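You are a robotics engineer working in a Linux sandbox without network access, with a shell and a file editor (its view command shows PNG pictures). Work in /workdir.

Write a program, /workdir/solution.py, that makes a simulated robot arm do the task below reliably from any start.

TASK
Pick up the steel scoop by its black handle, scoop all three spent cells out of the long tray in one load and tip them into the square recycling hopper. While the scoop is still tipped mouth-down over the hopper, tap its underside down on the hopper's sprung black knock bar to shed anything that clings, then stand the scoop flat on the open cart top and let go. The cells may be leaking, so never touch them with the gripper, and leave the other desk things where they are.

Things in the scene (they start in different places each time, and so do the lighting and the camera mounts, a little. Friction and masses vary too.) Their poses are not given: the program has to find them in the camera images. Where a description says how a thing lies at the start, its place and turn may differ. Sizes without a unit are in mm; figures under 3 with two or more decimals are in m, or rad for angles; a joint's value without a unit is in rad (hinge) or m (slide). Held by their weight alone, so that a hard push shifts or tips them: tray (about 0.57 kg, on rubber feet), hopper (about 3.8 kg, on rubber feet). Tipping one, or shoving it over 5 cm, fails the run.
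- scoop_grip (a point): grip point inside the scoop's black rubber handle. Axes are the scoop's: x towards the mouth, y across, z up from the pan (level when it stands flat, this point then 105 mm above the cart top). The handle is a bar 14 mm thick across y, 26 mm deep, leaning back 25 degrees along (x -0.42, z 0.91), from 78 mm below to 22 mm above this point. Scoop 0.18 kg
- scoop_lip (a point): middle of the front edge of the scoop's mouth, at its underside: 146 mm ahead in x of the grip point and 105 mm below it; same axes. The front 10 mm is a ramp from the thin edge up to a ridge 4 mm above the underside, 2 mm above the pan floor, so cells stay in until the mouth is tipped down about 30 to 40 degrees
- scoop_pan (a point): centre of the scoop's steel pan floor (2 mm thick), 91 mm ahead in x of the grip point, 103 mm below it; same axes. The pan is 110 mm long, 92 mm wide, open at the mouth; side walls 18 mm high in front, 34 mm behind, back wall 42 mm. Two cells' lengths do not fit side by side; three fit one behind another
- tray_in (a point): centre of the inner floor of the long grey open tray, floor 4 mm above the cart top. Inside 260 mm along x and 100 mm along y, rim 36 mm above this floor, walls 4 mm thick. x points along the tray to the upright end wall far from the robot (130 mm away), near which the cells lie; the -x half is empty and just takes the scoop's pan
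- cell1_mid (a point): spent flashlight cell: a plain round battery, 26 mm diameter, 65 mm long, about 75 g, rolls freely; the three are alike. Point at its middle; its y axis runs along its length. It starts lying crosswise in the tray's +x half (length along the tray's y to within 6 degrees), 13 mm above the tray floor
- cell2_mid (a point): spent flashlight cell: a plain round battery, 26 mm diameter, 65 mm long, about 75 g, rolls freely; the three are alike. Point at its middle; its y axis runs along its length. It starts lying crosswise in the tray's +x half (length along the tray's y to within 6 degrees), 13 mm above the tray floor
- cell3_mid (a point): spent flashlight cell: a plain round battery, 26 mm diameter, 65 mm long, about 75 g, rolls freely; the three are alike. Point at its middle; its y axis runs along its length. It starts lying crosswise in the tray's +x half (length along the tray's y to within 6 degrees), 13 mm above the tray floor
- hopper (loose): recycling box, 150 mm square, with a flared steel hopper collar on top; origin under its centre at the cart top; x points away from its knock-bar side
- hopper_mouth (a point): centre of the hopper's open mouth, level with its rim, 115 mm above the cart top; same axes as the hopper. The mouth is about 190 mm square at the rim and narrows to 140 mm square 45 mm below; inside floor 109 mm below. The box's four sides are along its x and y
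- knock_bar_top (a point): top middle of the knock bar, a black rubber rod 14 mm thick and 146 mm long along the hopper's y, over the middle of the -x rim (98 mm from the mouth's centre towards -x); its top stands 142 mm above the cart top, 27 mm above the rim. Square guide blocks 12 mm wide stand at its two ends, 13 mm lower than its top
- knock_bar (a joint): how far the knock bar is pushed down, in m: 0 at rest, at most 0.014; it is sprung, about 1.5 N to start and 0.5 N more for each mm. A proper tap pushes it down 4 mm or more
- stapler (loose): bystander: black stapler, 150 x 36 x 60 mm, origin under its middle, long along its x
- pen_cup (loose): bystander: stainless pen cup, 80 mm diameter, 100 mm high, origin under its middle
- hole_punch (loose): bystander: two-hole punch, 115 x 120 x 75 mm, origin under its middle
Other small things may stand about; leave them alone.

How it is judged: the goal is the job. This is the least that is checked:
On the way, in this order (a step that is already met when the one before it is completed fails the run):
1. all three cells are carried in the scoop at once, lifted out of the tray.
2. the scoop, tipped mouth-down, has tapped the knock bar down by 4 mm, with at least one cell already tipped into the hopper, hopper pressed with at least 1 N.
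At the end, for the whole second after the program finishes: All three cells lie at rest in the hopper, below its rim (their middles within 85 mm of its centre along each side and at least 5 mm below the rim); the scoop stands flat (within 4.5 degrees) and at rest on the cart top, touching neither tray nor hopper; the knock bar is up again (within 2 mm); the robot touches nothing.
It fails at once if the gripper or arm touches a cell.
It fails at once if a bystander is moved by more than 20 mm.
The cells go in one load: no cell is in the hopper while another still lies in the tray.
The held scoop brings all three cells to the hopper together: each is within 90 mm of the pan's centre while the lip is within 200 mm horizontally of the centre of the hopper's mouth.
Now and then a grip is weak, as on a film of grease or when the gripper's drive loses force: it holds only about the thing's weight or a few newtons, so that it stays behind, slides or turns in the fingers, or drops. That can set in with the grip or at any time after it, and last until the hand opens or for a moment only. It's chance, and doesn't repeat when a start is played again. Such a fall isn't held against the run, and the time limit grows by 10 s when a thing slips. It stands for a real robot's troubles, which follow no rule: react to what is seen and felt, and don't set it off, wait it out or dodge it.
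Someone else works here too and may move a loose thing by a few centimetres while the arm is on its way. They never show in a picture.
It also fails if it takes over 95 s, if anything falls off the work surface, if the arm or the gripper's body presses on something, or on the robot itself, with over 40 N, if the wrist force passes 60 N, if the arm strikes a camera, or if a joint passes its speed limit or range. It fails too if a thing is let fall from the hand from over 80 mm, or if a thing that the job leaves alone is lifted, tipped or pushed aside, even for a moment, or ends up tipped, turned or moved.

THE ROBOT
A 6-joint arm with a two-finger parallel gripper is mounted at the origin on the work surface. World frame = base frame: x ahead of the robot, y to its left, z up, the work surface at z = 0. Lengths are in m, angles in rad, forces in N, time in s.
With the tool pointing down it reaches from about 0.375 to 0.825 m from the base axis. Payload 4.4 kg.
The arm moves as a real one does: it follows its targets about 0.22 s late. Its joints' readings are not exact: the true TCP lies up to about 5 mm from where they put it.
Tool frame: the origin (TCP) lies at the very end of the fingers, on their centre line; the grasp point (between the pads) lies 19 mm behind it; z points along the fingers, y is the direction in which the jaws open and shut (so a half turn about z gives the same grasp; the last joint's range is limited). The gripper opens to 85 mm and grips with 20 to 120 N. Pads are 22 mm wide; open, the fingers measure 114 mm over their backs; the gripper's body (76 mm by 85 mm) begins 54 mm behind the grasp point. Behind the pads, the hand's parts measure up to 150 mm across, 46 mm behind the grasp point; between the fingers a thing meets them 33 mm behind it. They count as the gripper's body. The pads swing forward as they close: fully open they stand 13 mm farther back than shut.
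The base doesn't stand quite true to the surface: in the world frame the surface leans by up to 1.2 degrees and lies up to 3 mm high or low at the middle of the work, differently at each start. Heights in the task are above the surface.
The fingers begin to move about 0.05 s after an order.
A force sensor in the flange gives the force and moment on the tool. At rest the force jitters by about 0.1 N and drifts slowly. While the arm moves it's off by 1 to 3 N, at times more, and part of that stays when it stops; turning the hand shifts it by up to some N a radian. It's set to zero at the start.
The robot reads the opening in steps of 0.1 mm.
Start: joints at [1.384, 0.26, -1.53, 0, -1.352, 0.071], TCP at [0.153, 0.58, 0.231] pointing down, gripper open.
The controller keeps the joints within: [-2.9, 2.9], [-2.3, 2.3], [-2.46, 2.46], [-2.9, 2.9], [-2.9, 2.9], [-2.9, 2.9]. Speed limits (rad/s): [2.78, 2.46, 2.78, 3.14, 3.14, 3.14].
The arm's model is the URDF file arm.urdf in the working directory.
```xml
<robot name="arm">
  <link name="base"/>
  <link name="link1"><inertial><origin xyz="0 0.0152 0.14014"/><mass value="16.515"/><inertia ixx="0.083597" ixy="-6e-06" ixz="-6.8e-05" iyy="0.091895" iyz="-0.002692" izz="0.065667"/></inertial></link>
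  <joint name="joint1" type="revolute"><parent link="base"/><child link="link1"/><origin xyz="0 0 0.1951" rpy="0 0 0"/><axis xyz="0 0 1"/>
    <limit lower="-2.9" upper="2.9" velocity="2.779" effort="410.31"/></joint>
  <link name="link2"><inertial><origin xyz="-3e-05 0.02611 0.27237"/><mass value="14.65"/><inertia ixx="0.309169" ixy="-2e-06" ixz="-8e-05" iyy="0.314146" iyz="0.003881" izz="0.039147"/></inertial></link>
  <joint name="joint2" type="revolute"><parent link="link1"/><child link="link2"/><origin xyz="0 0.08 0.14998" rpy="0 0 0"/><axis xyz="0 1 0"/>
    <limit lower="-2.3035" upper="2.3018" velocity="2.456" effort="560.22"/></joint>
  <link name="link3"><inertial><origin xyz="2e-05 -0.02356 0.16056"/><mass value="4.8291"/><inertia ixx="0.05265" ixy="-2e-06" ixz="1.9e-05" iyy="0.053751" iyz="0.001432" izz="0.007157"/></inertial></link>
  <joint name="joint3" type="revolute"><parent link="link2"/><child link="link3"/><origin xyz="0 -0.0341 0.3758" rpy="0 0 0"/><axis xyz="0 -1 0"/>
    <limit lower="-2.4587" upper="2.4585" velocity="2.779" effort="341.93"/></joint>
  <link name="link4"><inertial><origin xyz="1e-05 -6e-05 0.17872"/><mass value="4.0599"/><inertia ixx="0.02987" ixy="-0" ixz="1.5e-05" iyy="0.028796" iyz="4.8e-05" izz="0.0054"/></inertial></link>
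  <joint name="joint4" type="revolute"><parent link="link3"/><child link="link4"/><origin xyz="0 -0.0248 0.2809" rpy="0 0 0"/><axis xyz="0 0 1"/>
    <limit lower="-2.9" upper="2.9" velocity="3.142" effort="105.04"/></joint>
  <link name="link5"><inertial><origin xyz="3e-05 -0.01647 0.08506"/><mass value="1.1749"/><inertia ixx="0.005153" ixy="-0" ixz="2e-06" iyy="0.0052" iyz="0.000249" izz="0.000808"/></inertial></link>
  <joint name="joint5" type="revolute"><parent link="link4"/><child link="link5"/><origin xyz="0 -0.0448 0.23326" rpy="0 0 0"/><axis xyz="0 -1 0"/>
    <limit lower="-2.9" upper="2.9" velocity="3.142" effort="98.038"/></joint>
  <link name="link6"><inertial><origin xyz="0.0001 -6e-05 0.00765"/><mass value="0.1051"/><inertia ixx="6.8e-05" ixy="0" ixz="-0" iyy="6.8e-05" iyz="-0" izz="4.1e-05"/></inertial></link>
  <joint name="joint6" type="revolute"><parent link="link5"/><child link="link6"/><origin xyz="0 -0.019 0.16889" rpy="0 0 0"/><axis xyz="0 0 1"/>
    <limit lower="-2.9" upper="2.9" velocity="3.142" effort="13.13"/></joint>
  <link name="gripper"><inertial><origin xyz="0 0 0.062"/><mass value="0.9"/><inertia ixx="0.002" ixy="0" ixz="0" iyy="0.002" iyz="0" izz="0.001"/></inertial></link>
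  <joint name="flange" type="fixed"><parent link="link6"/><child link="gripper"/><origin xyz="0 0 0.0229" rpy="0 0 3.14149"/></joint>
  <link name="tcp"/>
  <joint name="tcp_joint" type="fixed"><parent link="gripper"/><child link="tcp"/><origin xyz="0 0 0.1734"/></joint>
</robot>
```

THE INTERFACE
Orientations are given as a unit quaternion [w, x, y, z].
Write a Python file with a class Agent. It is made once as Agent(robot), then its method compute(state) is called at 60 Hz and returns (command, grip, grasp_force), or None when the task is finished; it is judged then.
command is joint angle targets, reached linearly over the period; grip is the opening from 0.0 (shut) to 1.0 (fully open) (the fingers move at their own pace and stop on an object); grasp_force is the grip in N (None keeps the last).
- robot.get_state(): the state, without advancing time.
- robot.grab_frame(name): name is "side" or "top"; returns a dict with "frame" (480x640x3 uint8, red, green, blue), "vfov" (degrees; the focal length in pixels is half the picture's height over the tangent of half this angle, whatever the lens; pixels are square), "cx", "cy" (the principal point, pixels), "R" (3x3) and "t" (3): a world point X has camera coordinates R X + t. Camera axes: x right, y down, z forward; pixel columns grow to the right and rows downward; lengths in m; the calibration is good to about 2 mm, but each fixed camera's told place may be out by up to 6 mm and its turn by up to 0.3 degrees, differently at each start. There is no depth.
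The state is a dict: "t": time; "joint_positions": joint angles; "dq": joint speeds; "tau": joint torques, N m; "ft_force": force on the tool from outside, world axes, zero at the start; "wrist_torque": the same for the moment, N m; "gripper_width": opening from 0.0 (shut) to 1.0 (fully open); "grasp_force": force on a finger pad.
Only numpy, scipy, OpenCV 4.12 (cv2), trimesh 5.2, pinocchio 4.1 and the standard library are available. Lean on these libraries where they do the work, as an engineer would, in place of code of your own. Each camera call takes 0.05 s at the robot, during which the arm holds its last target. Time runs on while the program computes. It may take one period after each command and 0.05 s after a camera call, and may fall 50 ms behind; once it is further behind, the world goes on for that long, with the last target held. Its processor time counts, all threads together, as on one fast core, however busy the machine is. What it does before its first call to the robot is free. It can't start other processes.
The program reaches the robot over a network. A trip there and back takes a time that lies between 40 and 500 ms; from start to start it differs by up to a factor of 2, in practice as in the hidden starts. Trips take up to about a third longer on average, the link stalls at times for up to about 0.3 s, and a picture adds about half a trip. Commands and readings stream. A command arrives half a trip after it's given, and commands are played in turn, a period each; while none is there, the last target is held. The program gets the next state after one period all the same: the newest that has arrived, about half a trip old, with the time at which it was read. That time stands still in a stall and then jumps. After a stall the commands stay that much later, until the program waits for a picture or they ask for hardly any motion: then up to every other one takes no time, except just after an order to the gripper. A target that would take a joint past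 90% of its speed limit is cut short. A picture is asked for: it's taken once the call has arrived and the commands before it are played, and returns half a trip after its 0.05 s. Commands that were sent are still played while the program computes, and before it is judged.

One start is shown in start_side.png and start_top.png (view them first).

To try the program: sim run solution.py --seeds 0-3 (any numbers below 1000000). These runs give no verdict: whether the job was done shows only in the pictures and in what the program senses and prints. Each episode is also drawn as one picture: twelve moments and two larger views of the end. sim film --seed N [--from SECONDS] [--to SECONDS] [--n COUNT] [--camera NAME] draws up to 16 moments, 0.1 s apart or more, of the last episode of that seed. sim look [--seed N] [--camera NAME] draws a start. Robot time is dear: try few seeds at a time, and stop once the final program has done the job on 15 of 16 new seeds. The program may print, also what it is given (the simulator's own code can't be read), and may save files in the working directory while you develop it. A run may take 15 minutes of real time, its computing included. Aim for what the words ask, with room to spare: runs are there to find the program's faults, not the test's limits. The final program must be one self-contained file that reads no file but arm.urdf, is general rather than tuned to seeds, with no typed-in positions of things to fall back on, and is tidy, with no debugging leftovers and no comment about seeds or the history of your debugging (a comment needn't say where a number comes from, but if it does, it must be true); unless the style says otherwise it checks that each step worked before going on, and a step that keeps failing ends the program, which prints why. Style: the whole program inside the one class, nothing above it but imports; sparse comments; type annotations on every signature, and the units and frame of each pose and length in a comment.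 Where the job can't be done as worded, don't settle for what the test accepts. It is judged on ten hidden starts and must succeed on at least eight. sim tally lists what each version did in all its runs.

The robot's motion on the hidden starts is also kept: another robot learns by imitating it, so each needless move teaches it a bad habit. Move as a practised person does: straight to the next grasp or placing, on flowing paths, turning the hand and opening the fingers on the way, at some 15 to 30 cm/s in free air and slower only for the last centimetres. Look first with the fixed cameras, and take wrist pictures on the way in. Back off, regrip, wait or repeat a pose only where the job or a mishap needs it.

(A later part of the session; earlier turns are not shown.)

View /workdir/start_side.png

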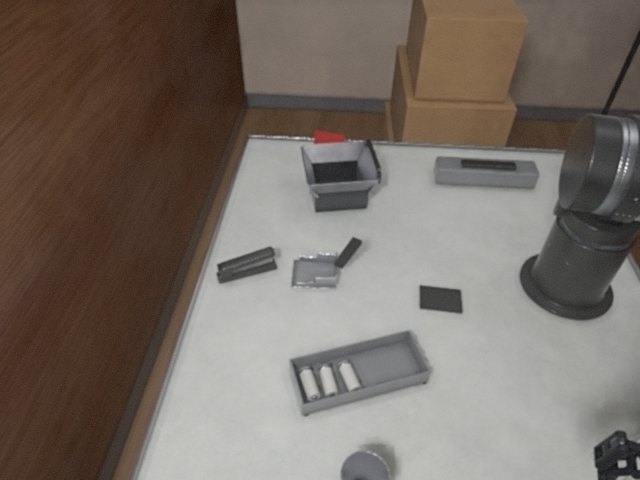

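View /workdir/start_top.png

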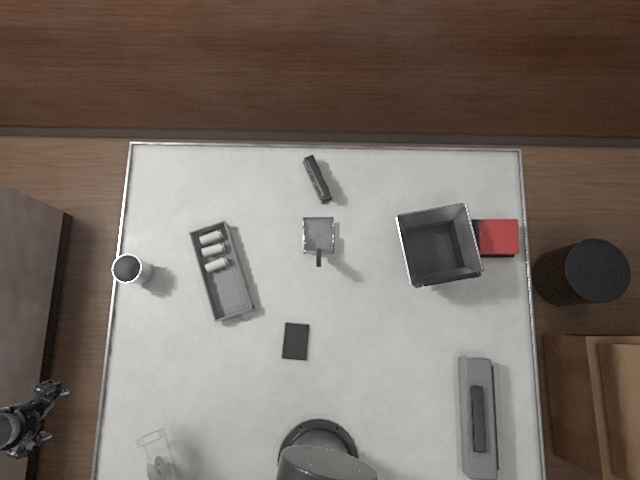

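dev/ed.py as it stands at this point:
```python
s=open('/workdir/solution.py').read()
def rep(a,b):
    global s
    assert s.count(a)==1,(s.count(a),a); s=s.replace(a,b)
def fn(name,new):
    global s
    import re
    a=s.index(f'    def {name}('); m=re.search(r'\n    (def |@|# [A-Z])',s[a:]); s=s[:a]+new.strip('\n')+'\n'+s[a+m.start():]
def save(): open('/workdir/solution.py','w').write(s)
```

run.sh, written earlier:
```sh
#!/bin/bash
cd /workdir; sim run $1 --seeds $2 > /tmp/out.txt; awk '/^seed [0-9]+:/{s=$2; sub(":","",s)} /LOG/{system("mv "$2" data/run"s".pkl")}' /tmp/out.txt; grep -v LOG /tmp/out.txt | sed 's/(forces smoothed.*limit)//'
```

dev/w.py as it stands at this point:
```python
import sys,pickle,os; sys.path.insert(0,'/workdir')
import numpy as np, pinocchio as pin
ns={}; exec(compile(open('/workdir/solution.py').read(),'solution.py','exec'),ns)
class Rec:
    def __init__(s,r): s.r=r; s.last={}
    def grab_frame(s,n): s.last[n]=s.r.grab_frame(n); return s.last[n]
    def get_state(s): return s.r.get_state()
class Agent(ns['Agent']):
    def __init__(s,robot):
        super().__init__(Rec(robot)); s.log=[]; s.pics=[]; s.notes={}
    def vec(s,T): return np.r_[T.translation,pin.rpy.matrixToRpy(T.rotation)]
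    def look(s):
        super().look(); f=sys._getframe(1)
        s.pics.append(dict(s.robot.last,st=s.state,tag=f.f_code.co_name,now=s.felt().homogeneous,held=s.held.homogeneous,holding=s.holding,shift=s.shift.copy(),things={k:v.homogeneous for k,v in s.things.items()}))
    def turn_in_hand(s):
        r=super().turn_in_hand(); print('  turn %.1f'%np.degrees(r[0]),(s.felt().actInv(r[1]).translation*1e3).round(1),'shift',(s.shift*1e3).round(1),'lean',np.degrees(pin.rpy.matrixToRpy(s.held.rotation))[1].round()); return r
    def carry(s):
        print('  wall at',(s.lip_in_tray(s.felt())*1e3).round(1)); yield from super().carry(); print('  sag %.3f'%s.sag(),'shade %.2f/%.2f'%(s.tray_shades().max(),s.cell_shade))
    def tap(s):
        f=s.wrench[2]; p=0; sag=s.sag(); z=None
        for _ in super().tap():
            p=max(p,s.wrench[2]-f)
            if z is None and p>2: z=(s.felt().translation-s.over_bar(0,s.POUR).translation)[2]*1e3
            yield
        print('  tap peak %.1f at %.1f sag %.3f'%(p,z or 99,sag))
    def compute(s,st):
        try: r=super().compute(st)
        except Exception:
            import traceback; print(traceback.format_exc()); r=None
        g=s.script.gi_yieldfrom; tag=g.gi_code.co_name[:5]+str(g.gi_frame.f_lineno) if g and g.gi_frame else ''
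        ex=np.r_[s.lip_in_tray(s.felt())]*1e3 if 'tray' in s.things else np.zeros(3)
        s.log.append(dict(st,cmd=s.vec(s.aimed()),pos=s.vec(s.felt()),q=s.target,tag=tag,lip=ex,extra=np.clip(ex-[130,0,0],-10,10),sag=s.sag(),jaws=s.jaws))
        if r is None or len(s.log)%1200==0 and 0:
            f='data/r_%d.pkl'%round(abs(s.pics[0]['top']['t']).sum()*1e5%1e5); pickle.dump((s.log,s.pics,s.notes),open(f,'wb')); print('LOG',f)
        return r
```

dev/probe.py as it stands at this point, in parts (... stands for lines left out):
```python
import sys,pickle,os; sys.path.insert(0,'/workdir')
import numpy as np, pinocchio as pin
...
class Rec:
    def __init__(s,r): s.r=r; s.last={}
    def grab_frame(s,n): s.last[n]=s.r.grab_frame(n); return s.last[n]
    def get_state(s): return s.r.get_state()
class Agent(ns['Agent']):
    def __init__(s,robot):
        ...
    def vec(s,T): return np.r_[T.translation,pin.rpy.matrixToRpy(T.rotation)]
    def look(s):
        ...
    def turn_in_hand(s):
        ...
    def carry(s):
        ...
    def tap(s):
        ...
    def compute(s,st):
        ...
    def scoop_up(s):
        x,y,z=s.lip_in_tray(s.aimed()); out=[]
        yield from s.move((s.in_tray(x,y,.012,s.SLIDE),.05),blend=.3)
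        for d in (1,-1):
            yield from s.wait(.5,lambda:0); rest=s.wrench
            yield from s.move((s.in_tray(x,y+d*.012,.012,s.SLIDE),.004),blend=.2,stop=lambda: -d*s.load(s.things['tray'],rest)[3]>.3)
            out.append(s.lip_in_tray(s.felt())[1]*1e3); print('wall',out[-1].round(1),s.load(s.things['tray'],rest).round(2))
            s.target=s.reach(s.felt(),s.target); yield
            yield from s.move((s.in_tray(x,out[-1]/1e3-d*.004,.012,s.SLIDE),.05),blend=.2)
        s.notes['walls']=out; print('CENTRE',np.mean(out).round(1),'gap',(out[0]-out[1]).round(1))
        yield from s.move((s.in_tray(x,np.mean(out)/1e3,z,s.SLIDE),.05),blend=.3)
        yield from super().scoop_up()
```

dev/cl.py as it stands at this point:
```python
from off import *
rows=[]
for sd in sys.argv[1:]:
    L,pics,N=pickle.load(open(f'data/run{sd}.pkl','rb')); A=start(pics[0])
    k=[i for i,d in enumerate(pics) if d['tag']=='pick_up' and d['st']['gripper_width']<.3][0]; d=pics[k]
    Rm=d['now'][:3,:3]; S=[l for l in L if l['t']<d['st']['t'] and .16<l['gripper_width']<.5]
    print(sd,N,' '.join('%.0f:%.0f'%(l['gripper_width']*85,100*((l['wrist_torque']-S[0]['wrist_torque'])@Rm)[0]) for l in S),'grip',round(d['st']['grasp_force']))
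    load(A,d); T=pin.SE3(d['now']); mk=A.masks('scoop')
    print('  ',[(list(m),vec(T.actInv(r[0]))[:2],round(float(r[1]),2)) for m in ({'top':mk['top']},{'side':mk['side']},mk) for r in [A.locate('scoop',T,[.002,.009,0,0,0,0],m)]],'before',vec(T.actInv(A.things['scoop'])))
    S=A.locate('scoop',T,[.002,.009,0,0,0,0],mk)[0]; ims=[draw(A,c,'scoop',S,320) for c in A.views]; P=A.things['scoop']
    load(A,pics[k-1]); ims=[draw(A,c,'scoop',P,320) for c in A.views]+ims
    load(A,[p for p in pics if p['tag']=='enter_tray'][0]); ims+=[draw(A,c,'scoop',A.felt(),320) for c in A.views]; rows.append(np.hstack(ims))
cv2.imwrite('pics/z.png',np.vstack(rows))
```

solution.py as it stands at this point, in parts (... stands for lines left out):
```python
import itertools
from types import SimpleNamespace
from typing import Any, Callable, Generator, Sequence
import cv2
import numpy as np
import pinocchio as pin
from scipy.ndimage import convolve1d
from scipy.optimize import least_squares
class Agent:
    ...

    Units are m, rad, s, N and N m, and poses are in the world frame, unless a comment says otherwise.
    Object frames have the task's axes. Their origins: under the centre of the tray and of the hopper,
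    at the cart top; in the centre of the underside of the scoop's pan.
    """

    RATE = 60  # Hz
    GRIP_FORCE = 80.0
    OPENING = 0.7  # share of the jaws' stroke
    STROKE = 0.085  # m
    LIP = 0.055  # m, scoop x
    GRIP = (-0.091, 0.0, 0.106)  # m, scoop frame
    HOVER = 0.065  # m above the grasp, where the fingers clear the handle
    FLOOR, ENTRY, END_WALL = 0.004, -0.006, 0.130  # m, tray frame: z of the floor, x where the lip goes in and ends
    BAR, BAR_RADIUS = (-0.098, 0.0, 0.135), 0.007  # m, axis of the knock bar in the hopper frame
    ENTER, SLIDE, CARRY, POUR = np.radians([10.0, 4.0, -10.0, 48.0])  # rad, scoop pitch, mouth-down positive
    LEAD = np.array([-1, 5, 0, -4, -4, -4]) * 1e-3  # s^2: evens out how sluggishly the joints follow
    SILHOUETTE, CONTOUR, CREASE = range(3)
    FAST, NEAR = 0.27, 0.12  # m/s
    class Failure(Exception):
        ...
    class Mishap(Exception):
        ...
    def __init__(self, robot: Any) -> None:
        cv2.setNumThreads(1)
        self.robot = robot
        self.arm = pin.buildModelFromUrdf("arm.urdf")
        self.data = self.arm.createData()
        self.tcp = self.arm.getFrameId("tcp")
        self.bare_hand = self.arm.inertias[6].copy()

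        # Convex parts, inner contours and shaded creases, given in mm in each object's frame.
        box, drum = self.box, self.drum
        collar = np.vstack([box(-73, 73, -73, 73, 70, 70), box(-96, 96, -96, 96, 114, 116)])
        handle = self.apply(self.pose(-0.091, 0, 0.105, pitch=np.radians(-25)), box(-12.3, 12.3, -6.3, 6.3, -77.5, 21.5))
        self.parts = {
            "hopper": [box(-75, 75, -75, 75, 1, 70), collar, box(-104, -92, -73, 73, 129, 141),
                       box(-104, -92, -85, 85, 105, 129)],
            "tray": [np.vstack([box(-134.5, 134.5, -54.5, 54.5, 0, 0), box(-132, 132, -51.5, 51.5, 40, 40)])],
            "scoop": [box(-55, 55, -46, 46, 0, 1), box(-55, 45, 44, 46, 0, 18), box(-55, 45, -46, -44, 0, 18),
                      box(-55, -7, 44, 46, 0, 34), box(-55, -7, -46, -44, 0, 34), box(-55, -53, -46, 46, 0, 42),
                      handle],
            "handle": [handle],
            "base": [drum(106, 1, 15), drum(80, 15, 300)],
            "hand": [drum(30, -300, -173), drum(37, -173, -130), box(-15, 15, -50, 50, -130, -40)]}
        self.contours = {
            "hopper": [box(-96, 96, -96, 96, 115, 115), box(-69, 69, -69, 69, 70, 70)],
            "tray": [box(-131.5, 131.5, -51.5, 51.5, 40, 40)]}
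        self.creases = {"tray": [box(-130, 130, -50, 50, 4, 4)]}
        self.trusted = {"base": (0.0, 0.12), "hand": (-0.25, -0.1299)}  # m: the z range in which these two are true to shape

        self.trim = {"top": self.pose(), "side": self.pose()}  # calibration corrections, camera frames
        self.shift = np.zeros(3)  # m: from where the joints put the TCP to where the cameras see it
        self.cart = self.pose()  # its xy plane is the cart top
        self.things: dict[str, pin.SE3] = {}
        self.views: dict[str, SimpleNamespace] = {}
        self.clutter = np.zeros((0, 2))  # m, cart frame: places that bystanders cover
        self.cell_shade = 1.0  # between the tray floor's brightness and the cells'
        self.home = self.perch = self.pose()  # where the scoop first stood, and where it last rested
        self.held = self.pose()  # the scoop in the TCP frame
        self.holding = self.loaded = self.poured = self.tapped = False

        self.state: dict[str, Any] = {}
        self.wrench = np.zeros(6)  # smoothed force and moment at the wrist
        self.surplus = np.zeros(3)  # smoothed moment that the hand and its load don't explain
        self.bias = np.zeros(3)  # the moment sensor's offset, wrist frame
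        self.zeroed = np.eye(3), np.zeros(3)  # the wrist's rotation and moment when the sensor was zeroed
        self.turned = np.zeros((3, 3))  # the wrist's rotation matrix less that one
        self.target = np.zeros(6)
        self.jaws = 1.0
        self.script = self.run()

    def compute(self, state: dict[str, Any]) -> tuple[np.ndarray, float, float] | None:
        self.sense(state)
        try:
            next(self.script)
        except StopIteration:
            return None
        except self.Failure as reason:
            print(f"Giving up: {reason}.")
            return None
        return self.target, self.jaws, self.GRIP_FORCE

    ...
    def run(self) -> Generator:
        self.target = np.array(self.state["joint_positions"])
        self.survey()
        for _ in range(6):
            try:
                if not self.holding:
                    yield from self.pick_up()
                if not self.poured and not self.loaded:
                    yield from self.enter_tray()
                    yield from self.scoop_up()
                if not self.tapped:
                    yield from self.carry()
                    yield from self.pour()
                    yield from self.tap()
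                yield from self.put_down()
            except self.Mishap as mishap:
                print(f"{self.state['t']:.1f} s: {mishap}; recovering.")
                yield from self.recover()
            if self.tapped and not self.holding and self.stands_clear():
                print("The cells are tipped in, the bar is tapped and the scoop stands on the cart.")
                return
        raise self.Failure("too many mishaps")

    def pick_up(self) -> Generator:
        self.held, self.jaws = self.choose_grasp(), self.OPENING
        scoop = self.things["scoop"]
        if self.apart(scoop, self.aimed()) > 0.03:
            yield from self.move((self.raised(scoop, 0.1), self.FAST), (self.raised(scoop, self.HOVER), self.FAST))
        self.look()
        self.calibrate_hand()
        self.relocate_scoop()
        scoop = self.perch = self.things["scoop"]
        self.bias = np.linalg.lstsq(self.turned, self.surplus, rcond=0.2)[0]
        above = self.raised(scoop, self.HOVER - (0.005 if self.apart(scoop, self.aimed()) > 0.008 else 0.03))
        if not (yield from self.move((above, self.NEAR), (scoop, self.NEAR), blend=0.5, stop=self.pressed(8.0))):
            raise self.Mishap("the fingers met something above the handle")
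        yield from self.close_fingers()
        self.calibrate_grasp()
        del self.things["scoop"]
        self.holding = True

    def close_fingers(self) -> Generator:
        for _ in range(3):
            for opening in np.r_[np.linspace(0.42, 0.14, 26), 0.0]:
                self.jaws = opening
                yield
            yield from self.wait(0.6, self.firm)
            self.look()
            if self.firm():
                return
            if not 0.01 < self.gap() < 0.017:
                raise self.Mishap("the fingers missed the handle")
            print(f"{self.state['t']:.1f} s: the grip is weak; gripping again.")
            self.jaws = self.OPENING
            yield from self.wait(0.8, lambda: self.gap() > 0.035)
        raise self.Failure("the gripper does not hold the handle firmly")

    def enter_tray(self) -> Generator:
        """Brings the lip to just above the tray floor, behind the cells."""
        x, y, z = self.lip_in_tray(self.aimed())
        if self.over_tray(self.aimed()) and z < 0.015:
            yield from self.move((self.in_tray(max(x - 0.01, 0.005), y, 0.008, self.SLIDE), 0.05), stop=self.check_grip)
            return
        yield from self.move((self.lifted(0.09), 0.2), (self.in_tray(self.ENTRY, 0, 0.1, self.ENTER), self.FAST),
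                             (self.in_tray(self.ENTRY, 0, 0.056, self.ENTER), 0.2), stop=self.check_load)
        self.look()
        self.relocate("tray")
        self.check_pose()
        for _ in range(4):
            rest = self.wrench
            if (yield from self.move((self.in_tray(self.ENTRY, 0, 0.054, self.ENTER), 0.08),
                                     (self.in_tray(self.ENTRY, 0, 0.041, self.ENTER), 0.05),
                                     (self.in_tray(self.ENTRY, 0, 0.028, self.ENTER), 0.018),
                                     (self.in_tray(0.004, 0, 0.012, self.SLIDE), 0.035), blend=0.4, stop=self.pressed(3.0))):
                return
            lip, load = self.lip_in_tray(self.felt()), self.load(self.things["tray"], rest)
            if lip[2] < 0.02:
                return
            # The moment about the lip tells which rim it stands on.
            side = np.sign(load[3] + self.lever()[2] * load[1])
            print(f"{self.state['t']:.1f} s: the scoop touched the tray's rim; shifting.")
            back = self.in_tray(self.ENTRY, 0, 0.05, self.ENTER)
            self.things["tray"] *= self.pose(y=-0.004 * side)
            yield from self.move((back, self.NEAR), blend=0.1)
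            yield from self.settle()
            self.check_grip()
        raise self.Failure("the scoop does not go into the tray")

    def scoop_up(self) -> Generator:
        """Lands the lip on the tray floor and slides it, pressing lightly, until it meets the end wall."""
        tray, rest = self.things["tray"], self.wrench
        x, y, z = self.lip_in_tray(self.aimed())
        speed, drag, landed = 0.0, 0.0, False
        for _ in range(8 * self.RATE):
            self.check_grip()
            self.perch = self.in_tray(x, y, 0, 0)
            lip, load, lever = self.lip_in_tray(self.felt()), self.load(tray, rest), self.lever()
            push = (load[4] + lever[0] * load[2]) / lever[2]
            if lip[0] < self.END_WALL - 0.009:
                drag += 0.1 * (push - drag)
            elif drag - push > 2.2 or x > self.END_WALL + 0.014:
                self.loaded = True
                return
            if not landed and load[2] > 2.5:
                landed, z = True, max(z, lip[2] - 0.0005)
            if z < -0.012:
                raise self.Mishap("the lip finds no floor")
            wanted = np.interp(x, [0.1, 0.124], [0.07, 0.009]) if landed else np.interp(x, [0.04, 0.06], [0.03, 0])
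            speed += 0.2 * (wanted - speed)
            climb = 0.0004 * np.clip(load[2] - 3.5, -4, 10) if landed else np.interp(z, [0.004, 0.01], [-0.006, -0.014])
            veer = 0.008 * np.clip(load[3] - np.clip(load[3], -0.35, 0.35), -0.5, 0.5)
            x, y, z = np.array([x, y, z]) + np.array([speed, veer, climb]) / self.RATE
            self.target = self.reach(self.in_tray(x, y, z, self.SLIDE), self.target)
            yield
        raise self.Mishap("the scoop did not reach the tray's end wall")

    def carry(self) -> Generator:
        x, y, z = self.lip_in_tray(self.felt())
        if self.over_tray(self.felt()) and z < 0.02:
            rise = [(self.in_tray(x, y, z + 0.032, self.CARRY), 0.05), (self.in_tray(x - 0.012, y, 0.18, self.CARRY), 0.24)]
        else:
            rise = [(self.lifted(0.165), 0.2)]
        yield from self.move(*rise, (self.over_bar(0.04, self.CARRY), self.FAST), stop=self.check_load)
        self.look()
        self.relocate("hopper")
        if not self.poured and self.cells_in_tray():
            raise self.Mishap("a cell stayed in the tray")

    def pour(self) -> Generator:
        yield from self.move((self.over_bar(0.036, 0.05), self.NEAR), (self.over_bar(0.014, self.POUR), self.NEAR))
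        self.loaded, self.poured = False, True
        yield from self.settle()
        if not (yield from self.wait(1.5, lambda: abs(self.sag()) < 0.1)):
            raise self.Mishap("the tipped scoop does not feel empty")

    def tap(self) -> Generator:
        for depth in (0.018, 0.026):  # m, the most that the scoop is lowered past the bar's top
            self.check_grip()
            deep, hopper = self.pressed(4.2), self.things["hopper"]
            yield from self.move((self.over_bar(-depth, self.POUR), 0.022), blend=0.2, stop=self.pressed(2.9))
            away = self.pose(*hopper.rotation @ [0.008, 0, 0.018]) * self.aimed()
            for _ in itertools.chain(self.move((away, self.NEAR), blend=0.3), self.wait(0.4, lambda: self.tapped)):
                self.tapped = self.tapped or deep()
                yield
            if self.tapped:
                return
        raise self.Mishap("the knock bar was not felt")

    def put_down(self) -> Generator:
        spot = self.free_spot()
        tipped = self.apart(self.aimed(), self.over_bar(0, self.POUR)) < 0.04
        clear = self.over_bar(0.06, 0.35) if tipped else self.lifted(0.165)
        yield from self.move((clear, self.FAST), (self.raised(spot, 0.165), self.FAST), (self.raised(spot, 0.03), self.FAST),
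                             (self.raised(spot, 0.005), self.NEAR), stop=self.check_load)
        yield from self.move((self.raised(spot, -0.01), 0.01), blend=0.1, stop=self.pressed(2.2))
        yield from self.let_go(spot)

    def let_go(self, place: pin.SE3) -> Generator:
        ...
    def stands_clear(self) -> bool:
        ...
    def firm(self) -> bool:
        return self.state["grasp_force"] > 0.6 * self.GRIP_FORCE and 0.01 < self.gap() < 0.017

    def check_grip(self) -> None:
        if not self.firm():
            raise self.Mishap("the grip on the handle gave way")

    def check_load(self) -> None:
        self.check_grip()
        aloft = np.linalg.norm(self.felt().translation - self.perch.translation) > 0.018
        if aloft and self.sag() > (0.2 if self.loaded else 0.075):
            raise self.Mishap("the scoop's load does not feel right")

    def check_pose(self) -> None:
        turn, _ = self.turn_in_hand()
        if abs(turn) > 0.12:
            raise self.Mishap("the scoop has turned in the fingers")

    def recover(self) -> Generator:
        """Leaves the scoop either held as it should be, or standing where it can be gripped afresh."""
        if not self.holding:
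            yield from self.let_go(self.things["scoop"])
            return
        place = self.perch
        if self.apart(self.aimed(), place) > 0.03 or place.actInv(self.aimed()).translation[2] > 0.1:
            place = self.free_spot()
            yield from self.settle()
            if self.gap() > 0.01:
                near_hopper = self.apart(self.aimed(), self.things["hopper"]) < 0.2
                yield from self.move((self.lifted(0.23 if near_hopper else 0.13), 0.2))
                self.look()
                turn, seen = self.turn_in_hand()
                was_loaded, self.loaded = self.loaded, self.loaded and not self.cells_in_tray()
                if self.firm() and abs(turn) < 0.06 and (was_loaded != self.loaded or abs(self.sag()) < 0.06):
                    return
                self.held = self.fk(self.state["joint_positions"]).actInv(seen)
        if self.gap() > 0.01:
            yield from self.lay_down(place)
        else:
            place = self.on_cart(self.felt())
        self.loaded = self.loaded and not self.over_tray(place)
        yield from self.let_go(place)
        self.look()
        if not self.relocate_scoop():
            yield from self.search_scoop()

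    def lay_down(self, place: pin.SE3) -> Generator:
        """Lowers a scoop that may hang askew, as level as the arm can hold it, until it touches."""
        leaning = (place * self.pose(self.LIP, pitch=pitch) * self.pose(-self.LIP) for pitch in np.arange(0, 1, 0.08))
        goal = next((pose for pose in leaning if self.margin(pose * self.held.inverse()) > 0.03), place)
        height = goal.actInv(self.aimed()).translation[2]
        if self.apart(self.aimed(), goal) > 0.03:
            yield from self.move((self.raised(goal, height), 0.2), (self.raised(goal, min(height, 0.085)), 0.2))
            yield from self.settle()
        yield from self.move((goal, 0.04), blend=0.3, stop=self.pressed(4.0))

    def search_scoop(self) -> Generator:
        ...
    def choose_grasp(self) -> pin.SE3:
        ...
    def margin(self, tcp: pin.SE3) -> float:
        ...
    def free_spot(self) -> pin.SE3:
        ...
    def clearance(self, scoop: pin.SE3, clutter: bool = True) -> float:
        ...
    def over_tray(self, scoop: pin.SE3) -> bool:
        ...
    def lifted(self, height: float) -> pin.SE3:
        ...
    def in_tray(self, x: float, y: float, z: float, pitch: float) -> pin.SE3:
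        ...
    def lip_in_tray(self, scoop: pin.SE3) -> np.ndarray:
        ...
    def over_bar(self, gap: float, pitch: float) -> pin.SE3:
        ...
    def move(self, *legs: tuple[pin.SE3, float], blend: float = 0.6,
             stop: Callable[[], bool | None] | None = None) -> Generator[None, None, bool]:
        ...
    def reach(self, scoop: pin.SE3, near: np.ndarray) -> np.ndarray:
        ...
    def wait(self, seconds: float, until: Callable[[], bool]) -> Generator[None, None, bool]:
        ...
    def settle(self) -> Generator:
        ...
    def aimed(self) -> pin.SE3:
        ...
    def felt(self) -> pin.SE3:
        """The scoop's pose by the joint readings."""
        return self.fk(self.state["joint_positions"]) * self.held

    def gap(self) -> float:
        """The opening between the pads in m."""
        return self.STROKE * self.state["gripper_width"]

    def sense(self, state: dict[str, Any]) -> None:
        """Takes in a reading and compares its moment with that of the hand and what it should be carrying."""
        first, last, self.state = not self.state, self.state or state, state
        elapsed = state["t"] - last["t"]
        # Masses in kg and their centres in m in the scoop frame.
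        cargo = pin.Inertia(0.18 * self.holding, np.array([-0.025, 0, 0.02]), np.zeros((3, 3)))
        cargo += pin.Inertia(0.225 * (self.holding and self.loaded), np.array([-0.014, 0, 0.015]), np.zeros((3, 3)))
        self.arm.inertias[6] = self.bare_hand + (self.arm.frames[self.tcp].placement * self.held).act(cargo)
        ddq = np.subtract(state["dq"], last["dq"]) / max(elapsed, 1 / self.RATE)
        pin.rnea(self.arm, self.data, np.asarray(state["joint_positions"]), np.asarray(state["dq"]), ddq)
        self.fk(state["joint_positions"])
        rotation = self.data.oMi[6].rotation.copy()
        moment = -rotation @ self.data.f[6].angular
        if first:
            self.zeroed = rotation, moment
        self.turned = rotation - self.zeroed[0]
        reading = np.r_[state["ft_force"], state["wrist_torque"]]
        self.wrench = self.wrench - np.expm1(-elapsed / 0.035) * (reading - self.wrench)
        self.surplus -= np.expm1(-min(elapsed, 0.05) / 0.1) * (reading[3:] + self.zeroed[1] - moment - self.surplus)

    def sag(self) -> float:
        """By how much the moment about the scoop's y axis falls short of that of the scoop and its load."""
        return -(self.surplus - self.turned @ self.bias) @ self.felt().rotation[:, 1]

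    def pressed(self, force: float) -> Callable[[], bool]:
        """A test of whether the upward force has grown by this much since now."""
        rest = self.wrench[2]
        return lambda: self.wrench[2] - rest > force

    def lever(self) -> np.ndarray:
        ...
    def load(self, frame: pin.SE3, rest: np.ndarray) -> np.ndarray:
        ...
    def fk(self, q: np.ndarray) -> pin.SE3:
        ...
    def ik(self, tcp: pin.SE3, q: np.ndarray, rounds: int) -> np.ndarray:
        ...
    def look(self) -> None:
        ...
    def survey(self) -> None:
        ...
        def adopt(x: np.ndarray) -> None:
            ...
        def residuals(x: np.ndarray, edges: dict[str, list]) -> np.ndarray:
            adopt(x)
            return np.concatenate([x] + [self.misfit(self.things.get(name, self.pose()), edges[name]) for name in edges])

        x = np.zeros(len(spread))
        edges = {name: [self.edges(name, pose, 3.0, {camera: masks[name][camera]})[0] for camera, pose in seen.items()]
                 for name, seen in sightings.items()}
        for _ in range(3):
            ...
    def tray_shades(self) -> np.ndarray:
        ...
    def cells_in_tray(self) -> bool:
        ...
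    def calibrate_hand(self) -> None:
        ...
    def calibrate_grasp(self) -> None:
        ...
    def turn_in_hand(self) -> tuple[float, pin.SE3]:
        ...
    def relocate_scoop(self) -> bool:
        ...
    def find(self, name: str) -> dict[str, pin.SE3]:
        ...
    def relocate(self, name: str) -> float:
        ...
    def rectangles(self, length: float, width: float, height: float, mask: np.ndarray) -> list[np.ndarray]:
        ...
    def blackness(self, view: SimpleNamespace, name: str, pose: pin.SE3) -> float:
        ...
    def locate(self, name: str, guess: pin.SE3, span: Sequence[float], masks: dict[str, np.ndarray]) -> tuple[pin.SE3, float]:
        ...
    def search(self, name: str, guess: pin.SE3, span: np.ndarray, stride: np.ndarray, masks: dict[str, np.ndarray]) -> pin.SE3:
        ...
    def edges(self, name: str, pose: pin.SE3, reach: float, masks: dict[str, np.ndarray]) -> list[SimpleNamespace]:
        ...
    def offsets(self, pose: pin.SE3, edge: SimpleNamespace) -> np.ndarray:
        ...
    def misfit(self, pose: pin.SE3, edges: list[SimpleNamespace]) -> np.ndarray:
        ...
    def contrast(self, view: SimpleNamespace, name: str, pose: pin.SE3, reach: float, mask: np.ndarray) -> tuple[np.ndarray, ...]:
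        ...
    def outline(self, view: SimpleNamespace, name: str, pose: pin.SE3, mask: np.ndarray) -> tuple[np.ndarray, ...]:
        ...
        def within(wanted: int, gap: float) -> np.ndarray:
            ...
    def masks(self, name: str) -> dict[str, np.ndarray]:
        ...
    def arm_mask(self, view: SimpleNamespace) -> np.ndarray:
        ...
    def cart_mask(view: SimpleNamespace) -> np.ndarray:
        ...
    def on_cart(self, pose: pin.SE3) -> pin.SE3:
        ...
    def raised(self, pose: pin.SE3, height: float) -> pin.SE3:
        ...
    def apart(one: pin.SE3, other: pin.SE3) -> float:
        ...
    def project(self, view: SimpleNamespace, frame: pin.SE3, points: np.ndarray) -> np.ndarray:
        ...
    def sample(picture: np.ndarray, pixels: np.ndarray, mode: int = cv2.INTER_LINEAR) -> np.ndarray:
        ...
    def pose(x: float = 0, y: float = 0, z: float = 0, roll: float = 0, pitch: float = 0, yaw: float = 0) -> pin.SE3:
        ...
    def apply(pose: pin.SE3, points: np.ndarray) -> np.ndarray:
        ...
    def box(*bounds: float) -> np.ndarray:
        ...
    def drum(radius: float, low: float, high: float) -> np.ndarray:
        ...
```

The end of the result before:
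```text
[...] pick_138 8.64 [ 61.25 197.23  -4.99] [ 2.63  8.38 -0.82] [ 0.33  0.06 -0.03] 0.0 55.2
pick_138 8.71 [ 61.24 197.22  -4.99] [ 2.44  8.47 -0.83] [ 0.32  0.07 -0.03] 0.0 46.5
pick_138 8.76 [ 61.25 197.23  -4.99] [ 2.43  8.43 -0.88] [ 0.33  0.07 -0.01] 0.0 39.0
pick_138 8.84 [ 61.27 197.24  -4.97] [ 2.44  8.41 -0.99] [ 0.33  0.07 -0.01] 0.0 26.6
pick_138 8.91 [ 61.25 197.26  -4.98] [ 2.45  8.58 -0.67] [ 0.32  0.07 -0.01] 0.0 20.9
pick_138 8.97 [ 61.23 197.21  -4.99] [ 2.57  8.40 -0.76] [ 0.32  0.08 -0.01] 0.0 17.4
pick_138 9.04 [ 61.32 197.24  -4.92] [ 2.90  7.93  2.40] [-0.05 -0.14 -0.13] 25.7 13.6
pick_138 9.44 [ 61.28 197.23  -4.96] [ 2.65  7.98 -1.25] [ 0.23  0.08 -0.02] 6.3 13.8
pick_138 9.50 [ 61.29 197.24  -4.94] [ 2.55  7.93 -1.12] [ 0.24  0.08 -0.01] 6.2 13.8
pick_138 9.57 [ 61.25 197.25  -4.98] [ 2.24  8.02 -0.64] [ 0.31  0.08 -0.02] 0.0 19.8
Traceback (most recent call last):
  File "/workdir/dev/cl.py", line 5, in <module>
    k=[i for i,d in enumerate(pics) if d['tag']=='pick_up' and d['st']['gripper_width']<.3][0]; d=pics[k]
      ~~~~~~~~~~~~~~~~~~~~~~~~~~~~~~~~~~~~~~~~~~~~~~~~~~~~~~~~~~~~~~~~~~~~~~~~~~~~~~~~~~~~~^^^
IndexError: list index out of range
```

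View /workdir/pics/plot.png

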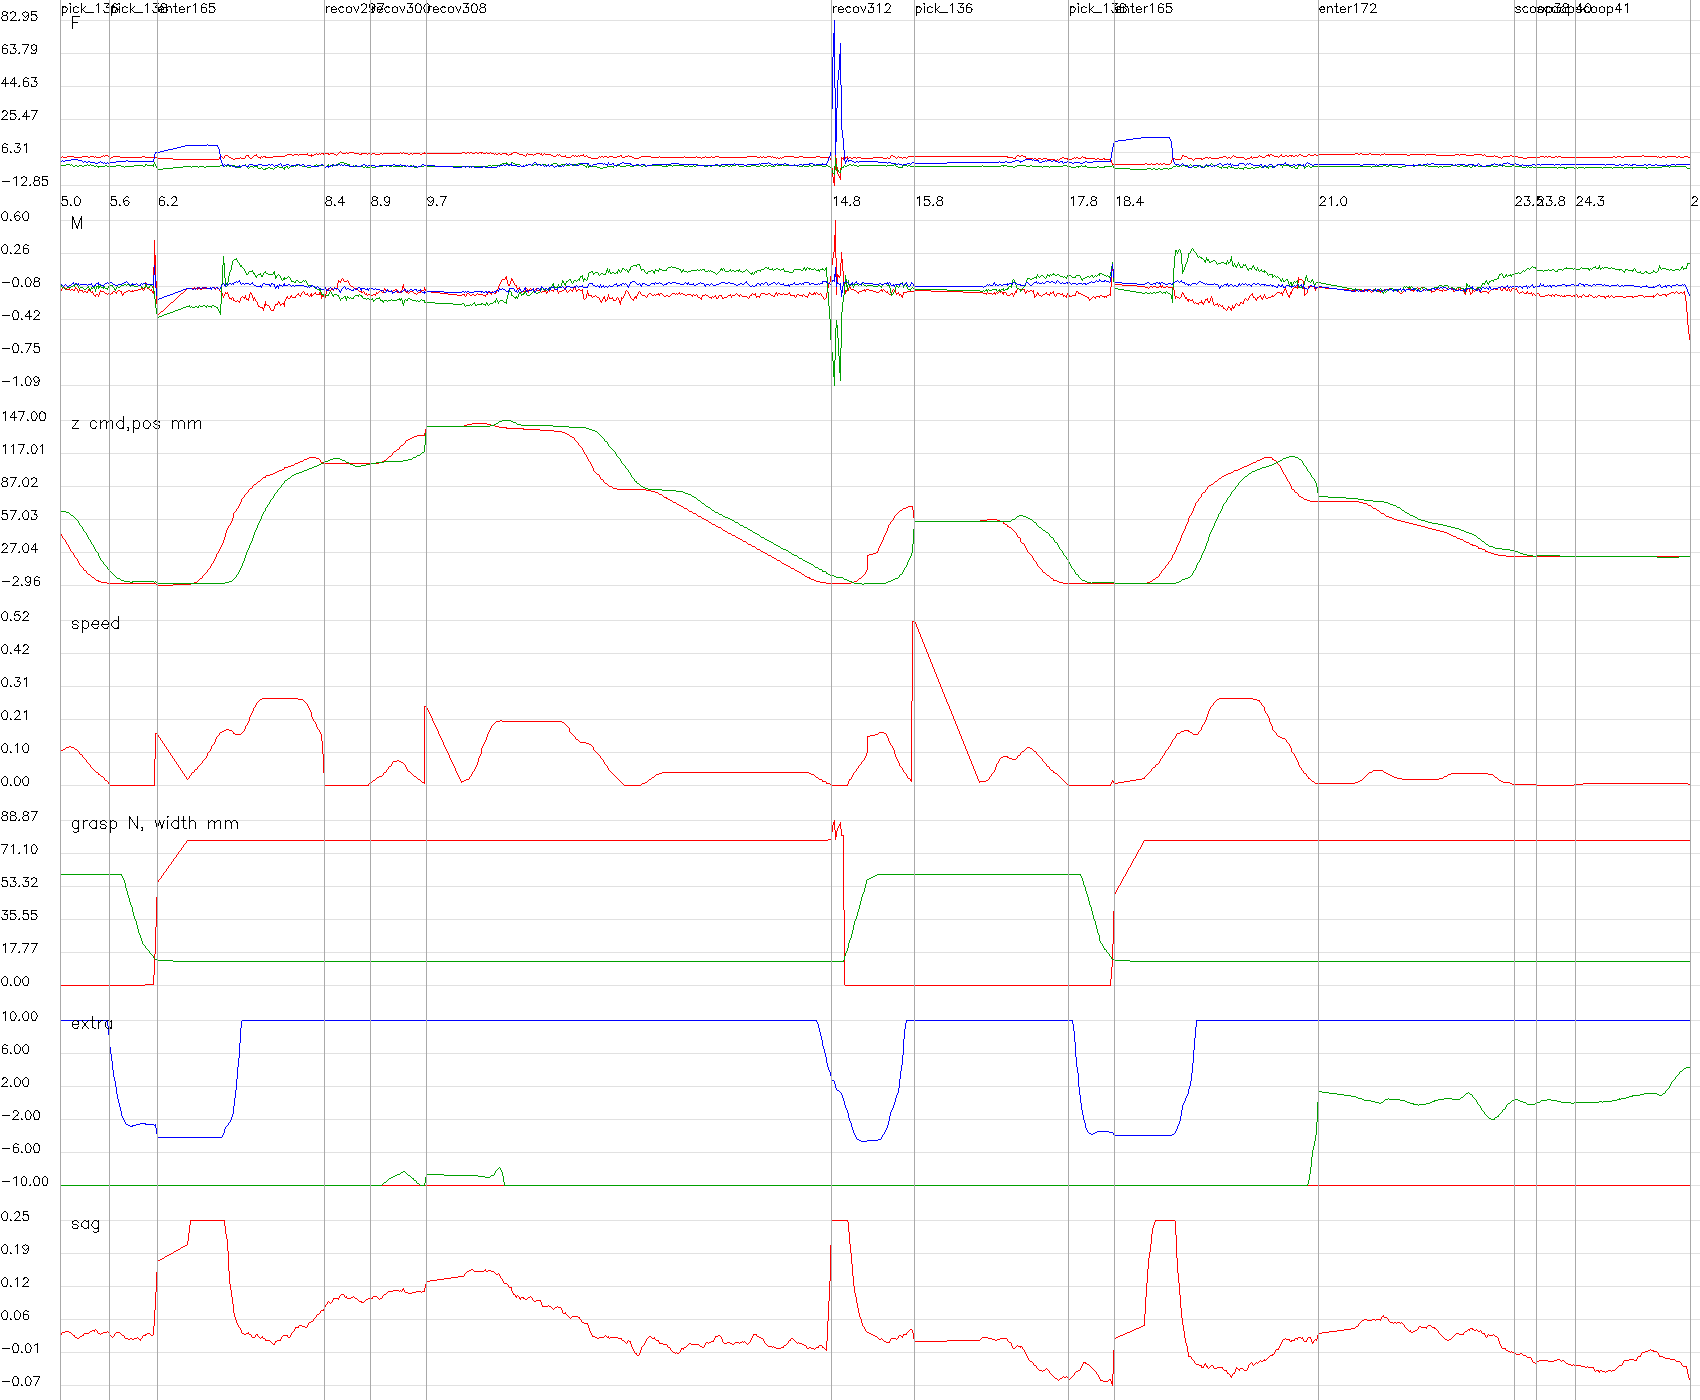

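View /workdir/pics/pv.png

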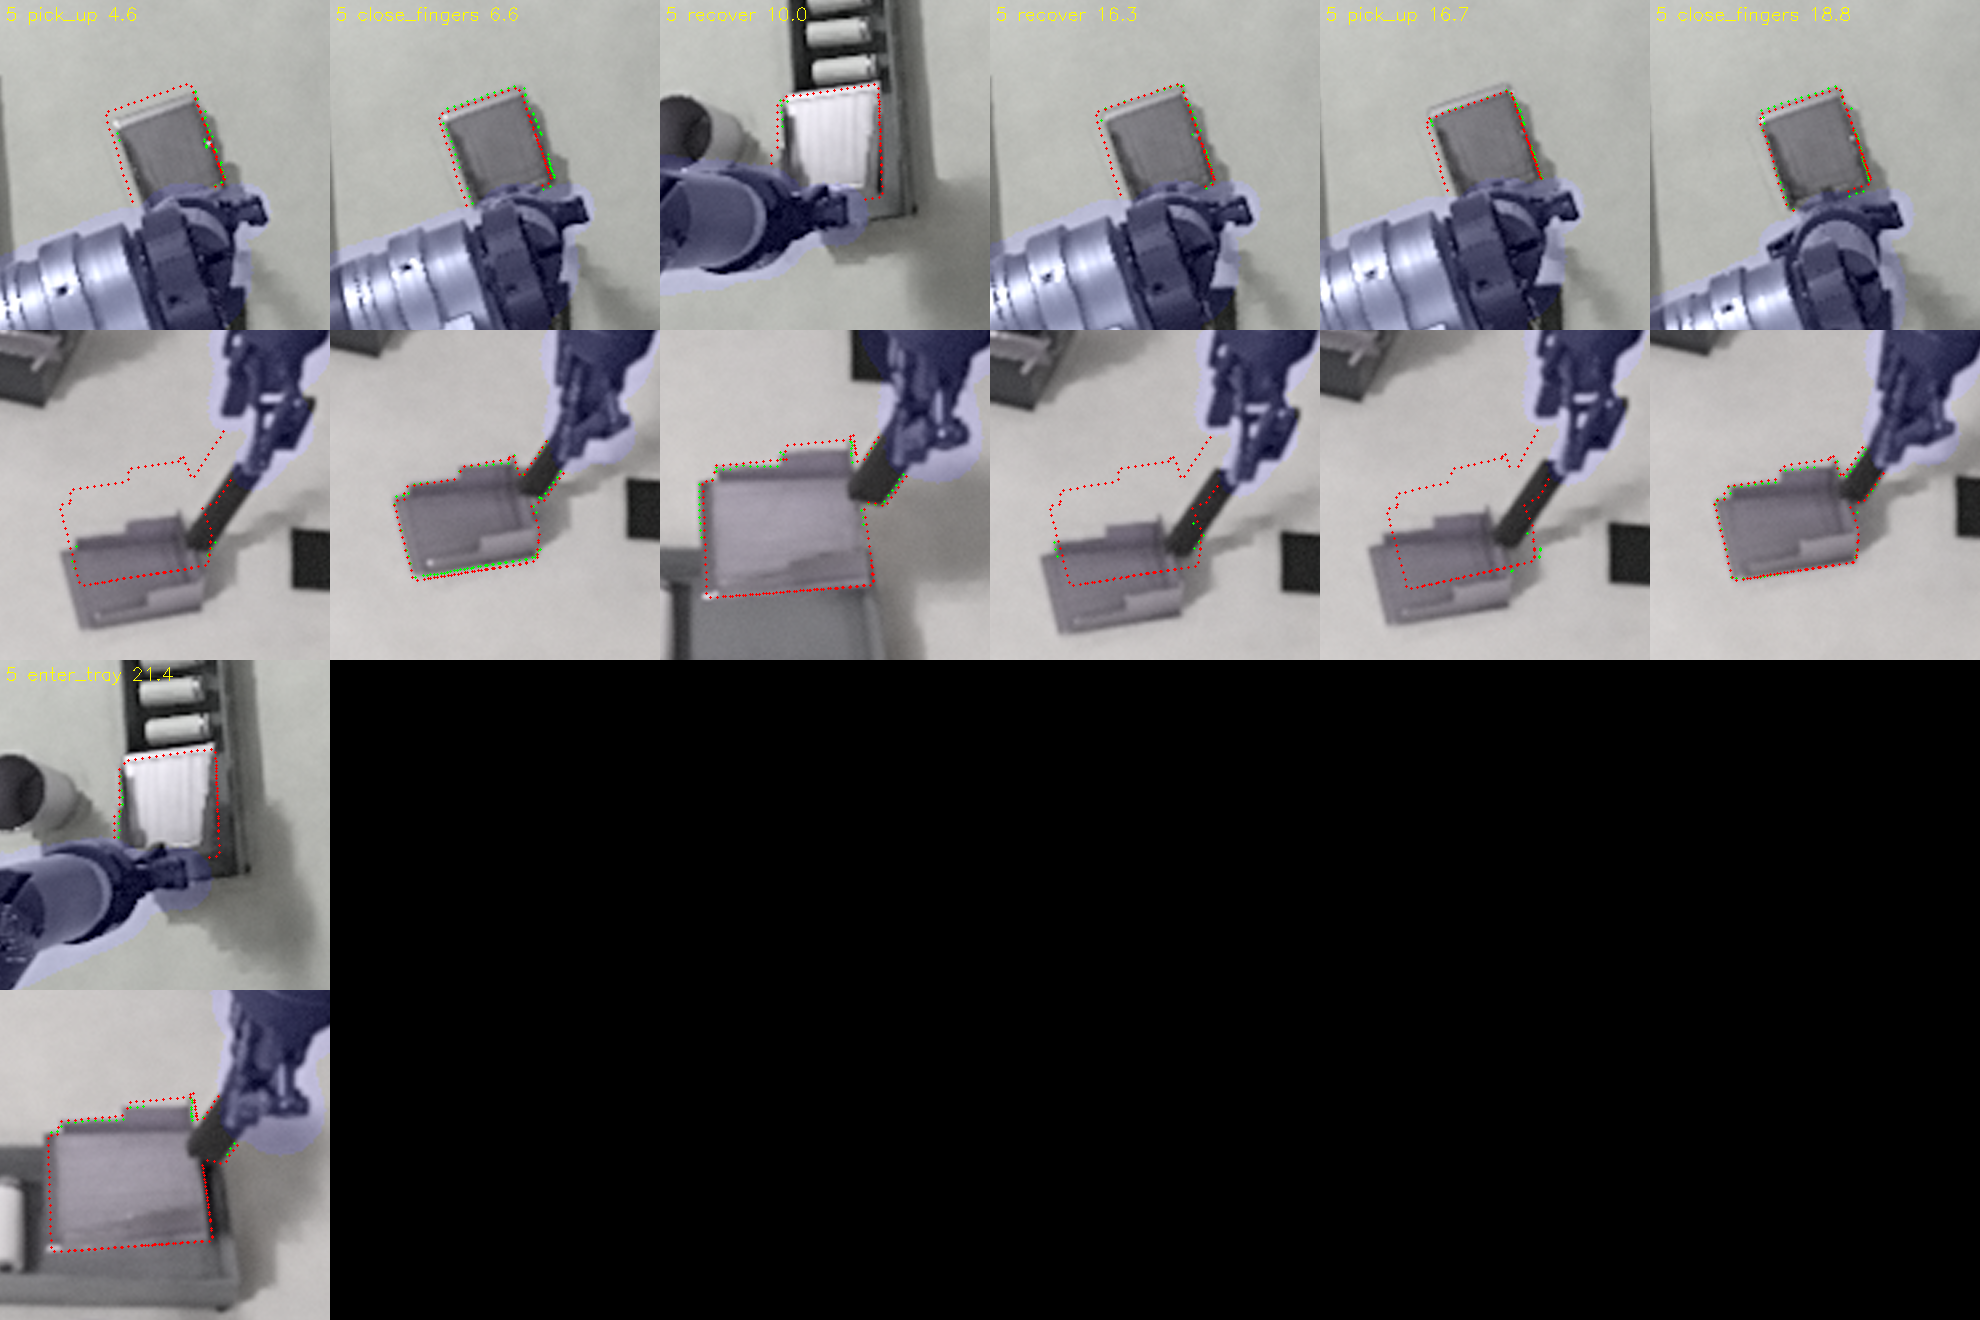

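```bash
cd /workdir/dev; python3 - <<'E'
from ed import *
rep("    GRIP_FORCE = 80.0\n","    FIRM, LIGHT = 80.0, 32.0  # N of grip; the light one lets the handle slide before a set-down presses hard\n")
rep("return self.target, self.jaws, self.GRIP_FORCE","return self.target, self.jaws, self.squeeze")
rep("        self.jaws = 1.0\n","        self.jaws, self.squeeze = 1.0, self.FIRM\n")
rep("self.held, self.jaws = self.choose_grasp(), self.OPENING\n        scoop = self.things[\"scoop\"]","self.held, self.jaws, self.squeeze = self.choose_grasp(), self.OPENING, self.FIRM\n        scoop = self.things[\"scoop\"]")
rep("> 0.6 * self.GRIP_FORCE","> 0.75 * self.squeeze")
rep("""        for _ in range(3):
            for opening""","""        for _ in range(6):
            for opening""")
rep("        self.bias = np.zeros(3)  # the moment sensor's offset, wrist frame\n","        self.drift = 0.0  # the part of the sag that is the sensor's own\n")
rep("        self.surplus = np.zeros(3)  # smoothed moment that the hand and its load don't explain\n","        self.sag = 0.0  # by how much the moment about the scoop's y axis falls short of that of the hand and its load\n")
rep("""        self.zeroed = np.eye(3), np.zeros(3)  # the wrist's rotation and moment when the sensor was zeroed
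        self.turned = np.zeros((3, 3))  # the wrist's rotation matrix less that one
""","")
rep("        self.bias = np.linalg.lstsq(self.turned, self.surplus, rcond=0.2)[0]\n","")
rep("        yield from self.close_fingers()\n","        self.drift = self.sag\n        yield from self.close_fingers()\n")
rep("        speed, drag, landed = 0.0, 0.0, False\n","        speed, drag, landed, self.drift = 0.0, 0.0, False, self.sag\n")
fn('sense','''
    def sense(self, state: dict[str, Any]) -> None:
        """Takes in a reading and compares its moment with that of the hand and what it should be carrying."""
        last, self.state = self.state or state, state
        elapsed = state["t"] - last["t"]
        # Masses in kg and their centres in m in the scoop frame.
        cargo = pin.Inertia(0.18 * self.holding, np.array([-0.025, 0, 0.02]), np.zeros((3, 3)))
        cargo += pin.Inertia(0.225 * (self.holding and self.loaded), np.array([-0.014, 0, 0.015]), np.zeros((3, 3)))
        self.arm.inertias[6] = self.bare_hand + (self.arm.frames[self.tcp].placement * self.held).act(cargo)
        ddq = np.subtract(state["dq"], last["dq"]) / max(elapsed, 1 / self.RATE)
        pin.rnea(self.arm, self.data, np.asarray(state["joint_positions"]), np.asarray(state["dq"]), ddq)
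        across = self.felt().rotation[:, 1]
        expected = -self.data.oMi[6].rotation @ self.data.f[6].angular
        reading = np.r_[state["ft_force"], state["wrist_torque"]]
        self.wrench = self.wrench - np.expm1(-elapsed / 0.035) * (reading - self.wrench)
        self.sag -= np.expm1(-min(elapsed, 0.03) / 0.1) * ((expected - reading[3:]) @ across - self.sag)
''')
import ed
a=ed.s.index("    def sag("); b=ed.s.index("    def pressed("); ed.s=ed.s[:a]+ed.s[b:]
fn('check_load','''
    def check_load(self) -> None:
        """Raises a mishap if the scoop sags faster than the sensor drifts with time and with the hand's turning."""
        self.check_grip()
        if np.linalg.norm(self.felt().translation - self.perch.translation) < (0.018 if self.loaded else 0.05):
            return
        twist = pin.computeFrameJacobian(self.arm, self.data, np.asarray(self.state["joint_positions"]), self.tcp) @ self.state["dq"]
        allowed = (0.06 + 0.7 * np.linalg.norm(twist[3:])) / self.RATE
        self.drift += np.clip(self.sag - self.drift, -allowed, allowed)
        if self.sag - self.drift > (0.18 if self.loaded else 0.07):
            raise self.Mishap("the scoop's load does not feel right")
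''')
rep("""        if not (yield from self.wait(1.5, lambda: abs(self.sag()) < 0.1)):
            raise self.Mishap("the tipped scoop does not feel empty")
""","")
rep("""                was_loaded, self.loaded = self.loaded, self.loaded and not self.cells_in_tray()
                if self.firm() and abs(turn) < 0.06 and (was_loaded != self.loaded or abs(self.sag()) < 0.06):
""","""                self.loaded, self.drift = self.loaded and not self.cells_in_tray(), self.sag
                if self.firm() and abs(turn) < 0.08:
""")
rep("            deep, hopper = self.pressed(4.2), self.things[\"hopper\"]","            deep, hopper, self.drift = self.pressed(4.2), self.things[\"hopper\"], self.sag")
rep("        spot = self.free_spot()\n        tipped","        spot, self.drift = self.free_spot(), max(self.drift, self.sag)\n        tipped")
rep("        yield from self.move((self.raised(spot, -0.01), 0.01), blend=0.1, stop=self.pressed(2.2))\n","""        self.squeeze = self.LIGHT
        yield from self.move((self.raised(spot, -0.01), 0.01), blend=0.1, stop=self.pressed(2.2))
""")
rep("""        yield from self.move((goal, 0.04), blend=0.3, stop=self.pressed(4.0))
""","""        self.squeeze = self.LIGHT
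        yield from self.move((self.raised(goal, min(height, 0.016)), 0.04), (self.raised(goal, -0.002), 0.012),
                             blend=0.3, stop=self.pressed(5.0))
""")
save()
for f in ('w.py','probe.py'):
    t=open(f).read()
    t=t.replace("s.sag()","(s.sag-s.drift)").replace("    def tap(s):","""    def check_load(s):
        d=s.drift; super().check_load()
        if d!=s.drift: k='sag%d%d'%(s.loaded,s.poured); s.notes[k]=max(s.notes.get(k,-1),round(float(s.sag-s.drift),3))
    def tap(s):""").replace("print('LOG',f)","print('LOG',f); print('  ',{k:v for k,v in s.notes.items() if k!='walls'})").replace("print('wall',out[-1].round(1),s.load(s.things['tray'],rest).round(2))","")
    open(f,'w').write(t)
E
cd ..; sed -i "s/d\['tag'\]=='pick_up' and/d['tag']=='close_fingers' and/" dev/cl.py; dev/run.sh dev/probe.py 4-7
```

```text
seed 4: ran (33.31 s, 0.75 s of it while the program computed)
  peaks : {'wrist_N': 14.61, 'joint_speed': 0.45}
  printed:
      turn -1.4 [ 2.7 -0.   2.9] shift [-1.3 -3.3 -0. ] lean -15.0
    CENTRE -0.8 gap 7.6
      wall at [127.7  -0.8   2.4]
      sag 0.005 shade 0.50/0.69
      tap peak 5.8 at -9.3 sag -0.094
    The cells are tipped in, the bar is tapped and the scoop stands on the cart.
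       {'sag00': 0.008, 'sag10': 0.011, 'sag01': 0.036}
seed 5: ran (36.48 s, 0.97 s of it while the program computed)
  peaks : {'wrist_N': 29.84, 'joint_speed': 0.56}
  printed:
      turn 2.6 [-4.7 -0.   9.6] shift [-0.2 -5.3 -0.1] lean -10.0
    CENTRE 0.9 gap 7.6
      wall at [141.1  -6.    0.9]
      sag 0.004 shade 0.72/0.86
      tap peak 6.4 at -2.4 sag 0.343
    The cells are tipped in, the bar is tapped and the scoop stands on the cart.
       {'sag00': 0.013, 'sag10': 0.009, 'sag01': 0.02}
seed 6: ran (36.18 s, 0.89 s of it while the program computed)
  peaks : {'wrist_N': 29.55, 'joint_speed': 0.4}
  printed:
      turn 0.9 [-6.3  0.   2.6] shift [ 0.3 -1.7 -0. ] lean -5.0
    CENTRE -0.1 gap 8.1
      wall at [131.9   0.2   0.6]
      sag 0.008 shade 0.66/0.70
      tap peak 6.4 at -7.3 sag -0.058
    The cells are tipped in, the bar is tapped and the scoop stands on the cart.
       {'sag00': 0.005, 'sag10': 0.025, 'sag01': 0.021}
seed 7: ran (21.07 s, 0.68 s of it while the program computed)
  peaks : {'wrist_N': 8.35, 'joint_speed': 0.22}
  printed:
      turn -2.1 [ 4.9 -0.   7.2] shift [-1.6 -1.4 -0. ] lean -20.0
    CENTRE 1.1 gap 7.5
      wall at [129.4   1.3  -0.3]
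    Giving up: the work is out of the arm's reach.
       {'sag00': 0.004}
seed 4 drawn, picture: /workdir/pics/film_29_4.png
seed 5 drawn, picture: /workdir/pics/film_29_5.png
seed 6 drawn, picture: /workdir/pics/film_29_6.png
seed 7 drawn, picture: /workdir/pics/film_29_7.png
4 run
```

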